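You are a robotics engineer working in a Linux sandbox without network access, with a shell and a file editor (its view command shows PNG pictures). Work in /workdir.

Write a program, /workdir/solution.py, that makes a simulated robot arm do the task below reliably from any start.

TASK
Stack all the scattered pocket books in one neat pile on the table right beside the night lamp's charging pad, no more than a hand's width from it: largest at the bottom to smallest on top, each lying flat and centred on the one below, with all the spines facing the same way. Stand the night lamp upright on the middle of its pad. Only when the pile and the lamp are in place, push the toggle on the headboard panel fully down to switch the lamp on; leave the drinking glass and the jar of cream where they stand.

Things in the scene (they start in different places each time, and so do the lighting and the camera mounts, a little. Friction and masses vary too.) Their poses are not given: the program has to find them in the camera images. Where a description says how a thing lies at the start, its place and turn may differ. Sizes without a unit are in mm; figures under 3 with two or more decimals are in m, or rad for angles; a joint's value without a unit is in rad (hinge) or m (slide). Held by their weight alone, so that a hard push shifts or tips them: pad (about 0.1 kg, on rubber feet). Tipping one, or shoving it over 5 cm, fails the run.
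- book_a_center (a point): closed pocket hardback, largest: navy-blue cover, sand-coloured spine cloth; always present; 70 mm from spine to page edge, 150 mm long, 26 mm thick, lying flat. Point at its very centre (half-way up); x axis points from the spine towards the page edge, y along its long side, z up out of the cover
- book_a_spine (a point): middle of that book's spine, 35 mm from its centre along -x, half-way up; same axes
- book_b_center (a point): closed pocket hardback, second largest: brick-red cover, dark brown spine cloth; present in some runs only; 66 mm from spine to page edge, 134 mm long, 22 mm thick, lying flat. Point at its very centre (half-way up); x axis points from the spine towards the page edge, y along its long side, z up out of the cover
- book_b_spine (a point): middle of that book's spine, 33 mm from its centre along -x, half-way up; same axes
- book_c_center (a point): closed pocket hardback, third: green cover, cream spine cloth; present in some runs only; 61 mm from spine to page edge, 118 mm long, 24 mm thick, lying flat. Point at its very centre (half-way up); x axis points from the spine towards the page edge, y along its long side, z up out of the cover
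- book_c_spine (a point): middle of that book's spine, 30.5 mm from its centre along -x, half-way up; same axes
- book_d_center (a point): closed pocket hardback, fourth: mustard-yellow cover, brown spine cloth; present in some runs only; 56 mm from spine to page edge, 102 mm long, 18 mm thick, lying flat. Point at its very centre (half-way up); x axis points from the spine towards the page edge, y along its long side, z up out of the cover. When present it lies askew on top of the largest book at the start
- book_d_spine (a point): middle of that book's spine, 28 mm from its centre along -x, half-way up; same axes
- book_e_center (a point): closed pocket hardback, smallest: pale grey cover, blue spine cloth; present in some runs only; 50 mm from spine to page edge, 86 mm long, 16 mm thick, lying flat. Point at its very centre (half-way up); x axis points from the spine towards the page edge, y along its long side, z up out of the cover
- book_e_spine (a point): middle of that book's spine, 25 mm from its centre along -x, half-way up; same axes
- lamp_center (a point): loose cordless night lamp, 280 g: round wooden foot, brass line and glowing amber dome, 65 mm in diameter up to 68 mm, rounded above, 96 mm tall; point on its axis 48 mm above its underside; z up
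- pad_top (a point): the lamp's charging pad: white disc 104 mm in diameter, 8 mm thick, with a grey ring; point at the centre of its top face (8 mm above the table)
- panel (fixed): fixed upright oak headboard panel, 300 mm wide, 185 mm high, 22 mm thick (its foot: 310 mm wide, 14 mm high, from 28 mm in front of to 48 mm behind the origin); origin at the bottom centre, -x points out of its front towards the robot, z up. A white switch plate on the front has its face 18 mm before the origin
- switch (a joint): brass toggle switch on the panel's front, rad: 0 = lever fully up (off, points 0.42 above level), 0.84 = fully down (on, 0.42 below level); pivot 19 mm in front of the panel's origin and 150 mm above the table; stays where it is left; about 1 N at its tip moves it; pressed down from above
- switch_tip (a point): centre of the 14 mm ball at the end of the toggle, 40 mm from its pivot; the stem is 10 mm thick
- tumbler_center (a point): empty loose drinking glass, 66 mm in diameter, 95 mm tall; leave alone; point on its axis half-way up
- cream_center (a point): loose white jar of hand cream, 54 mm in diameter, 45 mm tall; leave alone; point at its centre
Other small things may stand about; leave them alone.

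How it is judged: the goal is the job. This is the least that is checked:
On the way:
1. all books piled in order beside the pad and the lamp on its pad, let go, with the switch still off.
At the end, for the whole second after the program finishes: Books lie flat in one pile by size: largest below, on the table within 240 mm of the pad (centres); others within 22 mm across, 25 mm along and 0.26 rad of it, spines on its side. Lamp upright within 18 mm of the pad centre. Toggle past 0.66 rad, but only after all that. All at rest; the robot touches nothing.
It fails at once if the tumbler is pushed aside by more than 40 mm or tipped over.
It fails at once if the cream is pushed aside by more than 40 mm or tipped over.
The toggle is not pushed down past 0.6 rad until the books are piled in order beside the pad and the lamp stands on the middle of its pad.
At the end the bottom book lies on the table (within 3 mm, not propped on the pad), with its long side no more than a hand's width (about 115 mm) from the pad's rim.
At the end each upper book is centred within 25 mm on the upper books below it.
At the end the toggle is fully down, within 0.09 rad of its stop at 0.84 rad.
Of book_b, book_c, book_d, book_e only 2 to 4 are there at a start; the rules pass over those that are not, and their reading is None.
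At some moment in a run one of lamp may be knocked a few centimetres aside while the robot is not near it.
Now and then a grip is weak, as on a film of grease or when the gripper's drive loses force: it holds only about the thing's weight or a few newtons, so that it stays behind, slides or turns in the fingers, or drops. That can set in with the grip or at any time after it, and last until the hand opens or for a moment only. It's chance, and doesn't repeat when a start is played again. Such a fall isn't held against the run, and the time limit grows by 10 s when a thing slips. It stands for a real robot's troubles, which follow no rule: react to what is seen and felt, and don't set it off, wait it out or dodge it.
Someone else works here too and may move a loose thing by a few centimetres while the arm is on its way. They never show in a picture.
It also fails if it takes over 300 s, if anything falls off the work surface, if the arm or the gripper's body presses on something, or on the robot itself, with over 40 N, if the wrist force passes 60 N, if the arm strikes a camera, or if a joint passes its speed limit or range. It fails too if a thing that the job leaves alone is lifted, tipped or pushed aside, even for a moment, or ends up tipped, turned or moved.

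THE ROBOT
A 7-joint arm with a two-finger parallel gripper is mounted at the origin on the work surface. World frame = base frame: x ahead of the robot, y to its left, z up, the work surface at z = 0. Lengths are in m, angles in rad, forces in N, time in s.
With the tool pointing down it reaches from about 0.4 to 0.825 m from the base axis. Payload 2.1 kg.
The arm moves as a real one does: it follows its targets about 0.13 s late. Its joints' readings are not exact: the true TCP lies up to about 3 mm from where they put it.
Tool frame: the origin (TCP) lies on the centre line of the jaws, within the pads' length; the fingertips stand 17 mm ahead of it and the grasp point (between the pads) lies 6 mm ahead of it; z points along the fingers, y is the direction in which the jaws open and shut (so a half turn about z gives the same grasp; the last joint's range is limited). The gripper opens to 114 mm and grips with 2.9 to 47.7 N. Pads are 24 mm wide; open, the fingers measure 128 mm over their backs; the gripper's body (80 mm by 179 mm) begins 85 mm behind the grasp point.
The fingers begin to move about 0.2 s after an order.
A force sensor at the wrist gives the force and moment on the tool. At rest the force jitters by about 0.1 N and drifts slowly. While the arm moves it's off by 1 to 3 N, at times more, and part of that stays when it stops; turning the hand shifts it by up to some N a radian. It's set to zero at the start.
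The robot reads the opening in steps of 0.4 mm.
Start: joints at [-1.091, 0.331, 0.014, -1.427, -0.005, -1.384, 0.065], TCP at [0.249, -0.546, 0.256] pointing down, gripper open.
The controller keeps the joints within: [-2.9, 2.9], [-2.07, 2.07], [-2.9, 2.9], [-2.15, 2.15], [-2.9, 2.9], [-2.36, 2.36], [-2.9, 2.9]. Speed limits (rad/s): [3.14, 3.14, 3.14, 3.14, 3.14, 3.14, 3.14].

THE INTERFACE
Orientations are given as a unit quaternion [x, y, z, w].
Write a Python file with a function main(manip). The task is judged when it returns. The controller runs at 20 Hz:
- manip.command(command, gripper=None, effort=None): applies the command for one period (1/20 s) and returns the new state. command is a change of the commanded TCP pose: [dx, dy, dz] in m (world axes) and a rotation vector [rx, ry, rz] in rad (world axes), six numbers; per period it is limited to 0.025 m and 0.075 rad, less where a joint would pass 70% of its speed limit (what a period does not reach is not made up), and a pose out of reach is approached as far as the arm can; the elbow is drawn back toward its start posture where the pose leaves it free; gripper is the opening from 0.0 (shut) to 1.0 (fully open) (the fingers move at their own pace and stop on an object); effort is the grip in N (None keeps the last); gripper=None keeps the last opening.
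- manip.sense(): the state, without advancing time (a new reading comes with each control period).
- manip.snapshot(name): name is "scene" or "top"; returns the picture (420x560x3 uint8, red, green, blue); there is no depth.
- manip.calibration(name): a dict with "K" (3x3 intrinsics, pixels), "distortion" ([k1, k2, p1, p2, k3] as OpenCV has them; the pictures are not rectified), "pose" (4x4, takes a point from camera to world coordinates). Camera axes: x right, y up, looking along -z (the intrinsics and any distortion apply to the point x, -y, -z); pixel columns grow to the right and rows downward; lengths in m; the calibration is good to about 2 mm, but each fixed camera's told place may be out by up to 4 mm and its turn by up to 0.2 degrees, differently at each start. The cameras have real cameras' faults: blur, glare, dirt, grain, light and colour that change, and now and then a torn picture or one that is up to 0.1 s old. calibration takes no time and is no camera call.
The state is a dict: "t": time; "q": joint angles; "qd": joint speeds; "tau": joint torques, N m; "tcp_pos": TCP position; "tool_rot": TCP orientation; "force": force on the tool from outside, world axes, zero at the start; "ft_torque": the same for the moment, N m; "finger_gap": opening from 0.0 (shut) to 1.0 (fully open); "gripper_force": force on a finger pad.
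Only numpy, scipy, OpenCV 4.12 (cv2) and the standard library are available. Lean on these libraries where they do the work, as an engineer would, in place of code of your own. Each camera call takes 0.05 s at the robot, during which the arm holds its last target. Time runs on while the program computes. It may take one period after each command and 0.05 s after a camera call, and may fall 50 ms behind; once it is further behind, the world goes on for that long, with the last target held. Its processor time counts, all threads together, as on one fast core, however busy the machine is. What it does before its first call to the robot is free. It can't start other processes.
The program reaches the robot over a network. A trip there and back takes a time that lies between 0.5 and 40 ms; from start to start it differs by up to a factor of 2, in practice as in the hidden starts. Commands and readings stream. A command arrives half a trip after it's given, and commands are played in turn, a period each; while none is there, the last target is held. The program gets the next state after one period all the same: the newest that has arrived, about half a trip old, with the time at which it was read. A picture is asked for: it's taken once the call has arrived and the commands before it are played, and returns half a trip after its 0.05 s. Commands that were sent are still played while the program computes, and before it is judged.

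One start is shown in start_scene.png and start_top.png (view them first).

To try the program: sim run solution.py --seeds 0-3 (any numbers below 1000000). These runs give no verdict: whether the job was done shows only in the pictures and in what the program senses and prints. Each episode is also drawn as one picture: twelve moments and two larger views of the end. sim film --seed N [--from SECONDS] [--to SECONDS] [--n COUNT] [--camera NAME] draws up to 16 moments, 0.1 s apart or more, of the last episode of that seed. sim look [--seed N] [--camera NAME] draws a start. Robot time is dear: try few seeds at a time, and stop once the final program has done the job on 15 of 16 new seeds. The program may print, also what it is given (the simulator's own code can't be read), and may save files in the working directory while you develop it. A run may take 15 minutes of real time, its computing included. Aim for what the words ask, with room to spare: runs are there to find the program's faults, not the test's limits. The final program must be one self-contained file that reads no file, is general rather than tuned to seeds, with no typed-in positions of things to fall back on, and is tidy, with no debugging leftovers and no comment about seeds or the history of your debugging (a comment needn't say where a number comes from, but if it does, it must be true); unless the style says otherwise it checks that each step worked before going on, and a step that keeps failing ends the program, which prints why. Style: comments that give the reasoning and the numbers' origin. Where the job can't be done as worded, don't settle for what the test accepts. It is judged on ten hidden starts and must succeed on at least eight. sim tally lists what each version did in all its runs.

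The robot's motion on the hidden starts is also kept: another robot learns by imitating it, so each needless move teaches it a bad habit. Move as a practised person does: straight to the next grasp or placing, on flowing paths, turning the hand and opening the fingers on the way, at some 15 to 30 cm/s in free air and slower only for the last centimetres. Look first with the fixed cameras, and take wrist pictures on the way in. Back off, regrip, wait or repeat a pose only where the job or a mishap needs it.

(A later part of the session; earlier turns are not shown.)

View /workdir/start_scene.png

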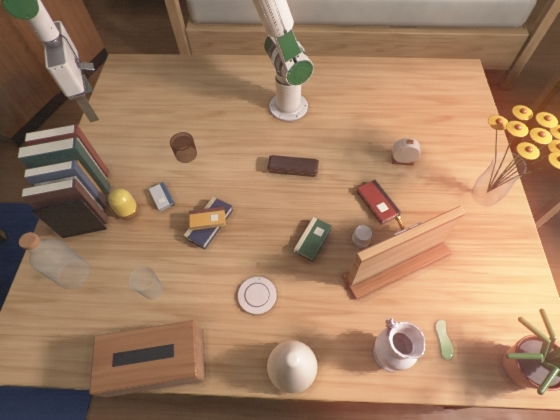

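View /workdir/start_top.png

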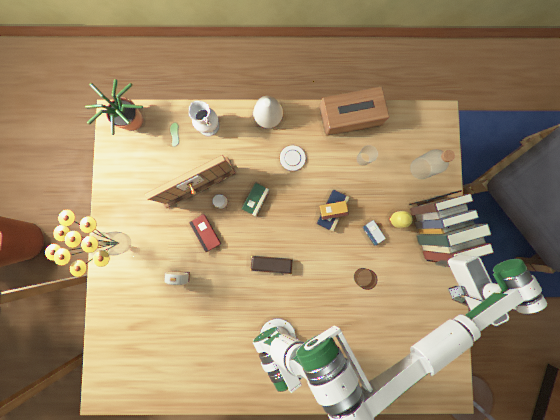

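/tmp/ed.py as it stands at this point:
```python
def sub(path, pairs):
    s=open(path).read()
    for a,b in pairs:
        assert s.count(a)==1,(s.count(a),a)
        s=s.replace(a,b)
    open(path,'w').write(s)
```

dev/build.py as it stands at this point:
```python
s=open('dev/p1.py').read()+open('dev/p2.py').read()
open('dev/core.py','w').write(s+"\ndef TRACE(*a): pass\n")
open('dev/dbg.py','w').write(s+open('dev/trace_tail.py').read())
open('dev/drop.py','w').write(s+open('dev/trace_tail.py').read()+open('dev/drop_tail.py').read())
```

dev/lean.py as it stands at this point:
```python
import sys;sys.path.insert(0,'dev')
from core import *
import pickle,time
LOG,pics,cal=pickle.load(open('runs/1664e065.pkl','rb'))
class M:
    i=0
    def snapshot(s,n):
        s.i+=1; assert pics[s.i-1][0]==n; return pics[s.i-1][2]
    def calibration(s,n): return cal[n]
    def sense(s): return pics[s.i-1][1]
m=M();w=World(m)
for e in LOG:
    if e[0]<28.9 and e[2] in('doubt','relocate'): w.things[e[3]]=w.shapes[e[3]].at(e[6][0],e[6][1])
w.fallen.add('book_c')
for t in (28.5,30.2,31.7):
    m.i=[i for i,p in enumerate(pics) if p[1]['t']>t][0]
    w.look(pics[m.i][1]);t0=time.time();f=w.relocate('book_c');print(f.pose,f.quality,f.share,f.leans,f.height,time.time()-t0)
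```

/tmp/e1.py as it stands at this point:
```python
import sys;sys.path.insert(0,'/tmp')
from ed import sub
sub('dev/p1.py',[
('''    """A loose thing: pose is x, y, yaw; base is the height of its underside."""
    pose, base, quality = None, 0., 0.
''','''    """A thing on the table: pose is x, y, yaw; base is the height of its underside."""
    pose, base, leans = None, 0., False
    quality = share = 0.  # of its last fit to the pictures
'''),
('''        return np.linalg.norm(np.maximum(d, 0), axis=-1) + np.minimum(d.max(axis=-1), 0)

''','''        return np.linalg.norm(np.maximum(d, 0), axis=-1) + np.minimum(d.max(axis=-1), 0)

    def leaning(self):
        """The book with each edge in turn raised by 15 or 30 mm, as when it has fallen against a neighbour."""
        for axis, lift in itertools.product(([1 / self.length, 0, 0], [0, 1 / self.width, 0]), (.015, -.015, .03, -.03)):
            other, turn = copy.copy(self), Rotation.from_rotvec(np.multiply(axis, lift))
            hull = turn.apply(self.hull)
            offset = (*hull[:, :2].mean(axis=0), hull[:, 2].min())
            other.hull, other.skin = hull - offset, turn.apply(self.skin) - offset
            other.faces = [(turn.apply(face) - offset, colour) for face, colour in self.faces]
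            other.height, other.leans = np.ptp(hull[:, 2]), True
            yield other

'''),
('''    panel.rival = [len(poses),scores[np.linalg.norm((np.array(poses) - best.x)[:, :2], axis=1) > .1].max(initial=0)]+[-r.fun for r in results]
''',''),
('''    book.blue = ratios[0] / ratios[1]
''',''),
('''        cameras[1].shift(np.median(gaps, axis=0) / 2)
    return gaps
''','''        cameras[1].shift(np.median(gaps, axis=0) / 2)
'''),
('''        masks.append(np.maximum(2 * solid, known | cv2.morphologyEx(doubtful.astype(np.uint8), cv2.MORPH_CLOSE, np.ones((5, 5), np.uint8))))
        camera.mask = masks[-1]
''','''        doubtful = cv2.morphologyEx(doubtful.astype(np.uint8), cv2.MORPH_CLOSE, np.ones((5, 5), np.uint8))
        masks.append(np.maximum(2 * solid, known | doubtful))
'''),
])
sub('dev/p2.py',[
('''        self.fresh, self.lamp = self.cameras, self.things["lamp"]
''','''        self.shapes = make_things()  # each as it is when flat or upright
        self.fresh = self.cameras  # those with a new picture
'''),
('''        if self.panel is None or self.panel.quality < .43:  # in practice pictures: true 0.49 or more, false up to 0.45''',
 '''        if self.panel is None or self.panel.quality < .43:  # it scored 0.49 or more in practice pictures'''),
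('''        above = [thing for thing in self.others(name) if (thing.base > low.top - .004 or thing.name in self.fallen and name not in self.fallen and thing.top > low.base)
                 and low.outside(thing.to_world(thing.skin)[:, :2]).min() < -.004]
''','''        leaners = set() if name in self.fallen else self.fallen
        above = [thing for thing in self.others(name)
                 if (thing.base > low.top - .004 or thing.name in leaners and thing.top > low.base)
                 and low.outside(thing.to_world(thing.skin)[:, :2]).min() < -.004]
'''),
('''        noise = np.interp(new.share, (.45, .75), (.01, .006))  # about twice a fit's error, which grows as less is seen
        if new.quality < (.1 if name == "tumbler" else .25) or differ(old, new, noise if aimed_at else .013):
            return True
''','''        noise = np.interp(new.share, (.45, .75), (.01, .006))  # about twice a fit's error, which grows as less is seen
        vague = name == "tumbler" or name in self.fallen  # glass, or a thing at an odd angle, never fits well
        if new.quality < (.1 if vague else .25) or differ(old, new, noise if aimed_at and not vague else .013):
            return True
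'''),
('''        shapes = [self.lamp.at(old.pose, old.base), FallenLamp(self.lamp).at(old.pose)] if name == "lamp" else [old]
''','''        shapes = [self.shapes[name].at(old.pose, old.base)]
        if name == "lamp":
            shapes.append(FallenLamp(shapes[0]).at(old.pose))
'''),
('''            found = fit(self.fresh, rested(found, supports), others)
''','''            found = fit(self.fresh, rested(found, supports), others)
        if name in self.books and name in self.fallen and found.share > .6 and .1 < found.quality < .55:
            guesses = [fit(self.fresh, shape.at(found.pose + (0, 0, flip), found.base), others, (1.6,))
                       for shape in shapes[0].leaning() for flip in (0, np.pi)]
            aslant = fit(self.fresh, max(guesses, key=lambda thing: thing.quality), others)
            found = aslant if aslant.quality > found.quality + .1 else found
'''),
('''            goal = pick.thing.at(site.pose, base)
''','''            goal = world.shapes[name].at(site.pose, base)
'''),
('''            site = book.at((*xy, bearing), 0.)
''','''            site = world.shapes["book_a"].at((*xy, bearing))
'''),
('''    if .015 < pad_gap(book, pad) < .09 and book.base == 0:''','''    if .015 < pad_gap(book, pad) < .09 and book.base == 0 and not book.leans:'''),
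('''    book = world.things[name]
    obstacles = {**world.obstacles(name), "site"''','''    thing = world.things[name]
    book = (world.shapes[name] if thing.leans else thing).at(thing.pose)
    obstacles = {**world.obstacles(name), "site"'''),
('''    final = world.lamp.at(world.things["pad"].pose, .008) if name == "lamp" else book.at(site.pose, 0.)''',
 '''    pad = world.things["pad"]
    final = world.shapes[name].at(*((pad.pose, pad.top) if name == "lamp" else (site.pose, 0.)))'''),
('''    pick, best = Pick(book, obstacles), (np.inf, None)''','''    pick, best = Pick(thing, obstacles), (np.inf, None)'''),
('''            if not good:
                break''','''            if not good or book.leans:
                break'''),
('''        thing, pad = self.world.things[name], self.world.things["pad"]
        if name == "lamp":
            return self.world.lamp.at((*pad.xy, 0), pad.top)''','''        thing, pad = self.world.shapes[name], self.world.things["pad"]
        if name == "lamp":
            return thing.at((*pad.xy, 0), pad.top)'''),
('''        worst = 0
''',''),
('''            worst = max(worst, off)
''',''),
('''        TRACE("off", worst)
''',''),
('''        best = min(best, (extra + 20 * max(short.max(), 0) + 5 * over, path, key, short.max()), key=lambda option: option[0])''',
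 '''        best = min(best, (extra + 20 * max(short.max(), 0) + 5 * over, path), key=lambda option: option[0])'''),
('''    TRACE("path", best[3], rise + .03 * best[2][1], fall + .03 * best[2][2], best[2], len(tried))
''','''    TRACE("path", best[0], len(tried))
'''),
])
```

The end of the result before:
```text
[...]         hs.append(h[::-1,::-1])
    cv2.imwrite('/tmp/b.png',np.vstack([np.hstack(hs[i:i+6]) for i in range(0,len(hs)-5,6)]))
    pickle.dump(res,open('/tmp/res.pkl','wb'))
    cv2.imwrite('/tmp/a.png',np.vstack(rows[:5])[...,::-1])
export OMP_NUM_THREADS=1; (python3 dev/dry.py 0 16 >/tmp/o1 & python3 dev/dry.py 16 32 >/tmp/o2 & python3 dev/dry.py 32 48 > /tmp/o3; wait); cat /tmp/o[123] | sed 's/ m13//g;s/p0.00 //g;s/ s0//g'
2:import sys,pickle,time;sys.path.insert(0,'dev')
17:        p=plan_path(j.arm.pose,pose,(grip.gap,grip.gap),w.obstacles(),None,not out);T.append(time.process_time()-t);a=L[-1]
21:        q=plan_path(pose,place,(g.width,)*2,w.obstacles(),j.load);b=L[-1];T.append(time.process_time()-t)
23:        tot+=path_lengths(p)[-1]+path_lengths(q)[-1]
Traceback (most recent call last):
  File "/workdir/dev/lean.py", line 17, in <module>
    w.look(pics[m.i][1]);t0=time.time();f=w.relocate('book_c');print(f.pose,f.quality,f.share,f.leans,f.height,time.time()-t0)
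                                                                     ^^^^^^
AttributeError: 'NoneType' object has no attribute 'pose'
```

```bash
cd /workdir; export OMP_NUM_THREADS=1; head -n -3 dev/lean.py > /tmp/l.py; cat >> /tmp/l.py <<'EOF'
m.i=[i for i,p in enumerate(pics) if p[1]['t']>28.5][0]
w.look(pics[m.i][1]);f=w.relocate('book_c');o=w.others('book_c')
for i,s in enumerate(w.shapes['book_c'].leaning()):
    print(i,[ '%.2f'%fit(w.fresh,s.at(f.pose+(0,0,fl),0),o,(1.6,1.,.8,.8)).quality for fl in (0,np.pi)])
ims=[]
for c,(n,s,p) in zip(w.cameras,pics[m.i-2:m.i]):
    u=c.project(np.r_[f.xy,.02]).astype(int);ims.append(cv2.resize(p[u[1]-35:u[1]+35,u[0]-35:u[0]+35],None,fx=10,fy=10,interpolation=cv2.INTER_CUBIC));print(c.place)
cv2.imwrite('/tmp/a.png',np.hstack(ims)[...,::-1])
EOF
python3 /tmp/l.py
```

View /tmp/a.png

```text
0 ['0.38', '0.33']
1 ['0.37', '0.33']
2 ['0.36', '0.32']
3 ['0.36', '0.32']
4 ['0.36', '0.34']
5 ['0.35', '0.32']
6 ['0.31', '0.31']
7 ['0.27', '0.31']
[1.02552511 0.03227058 1.0086491 ]
[0.37360954 0.01724657 1.28031463]
```

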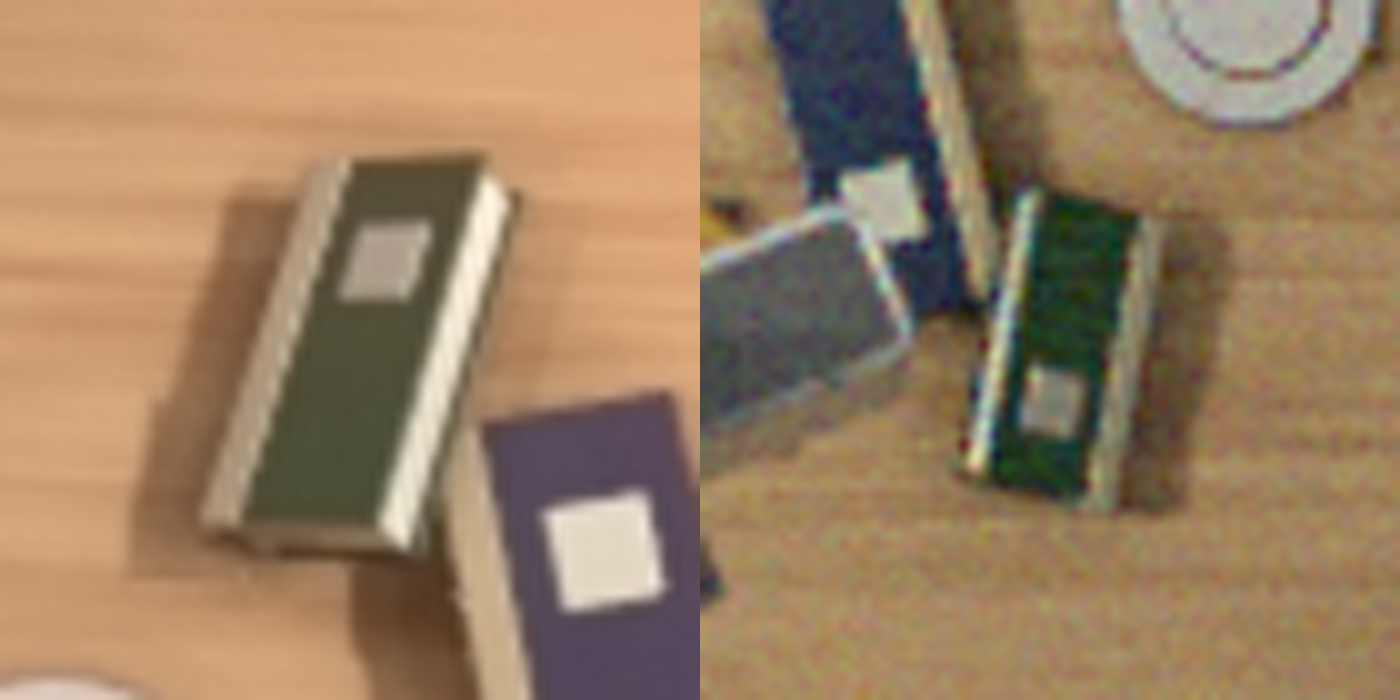

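```bash
cd /workdir; export OMP_NUM_THREADS=1; cat > /tmp/e1.py <<'EOF'
import sys;sys.path.insert(0,'/tmp')
from ed import sub
sub('dev/p1.py',[
('''            other.faces = [(turn.apply(face) - offset, colour) for face, colour in self.faces]
''','''            other.faces = [(turn.apply(face) - offset, colour) for face, colour in self.faces]
            raised = turn.apply(self.hull * (1, 1, 0))[:, 2] > 0
            other.faces.insert(1, (other.hull[raised], "label"))  # pages that face the light look as white
'''),])
EOF
python3 /tmp/e1.py && python3 dev/build.py; python3 /tmp/l.py; python3 dev/lean.py
```

```text
0 ['0.36', '0.27']
1 ['0.31', '0.31']
2 ['0.33', '0.28']
3 ['0.32', '0.29']
4 ['0.36', '0.34']
5 ['0.51', '0.31']
6 ['0.32', '0.31']
7 ['0.69', '0.31']
[1.02552511 0.03227058 1.0086491 ]
[0.37360954 0.01724657 1.28031463]
[ 0.56935057 -0.05029536  1.38490342] 0.6879332472382552 1.0 True 0.049960775179745766 0.2707557678222656
[ 0.56821802 -0.05013148  7.65896806] 0.6906210604522418 0.8715313463514902 True 0.049960775179745766 0.17840933799743652
[ 0.5699008  -0.05027898  1.38851638] 0.6722646799323655 1.0 True 0.049960775179745766 0.26947808265686035
```

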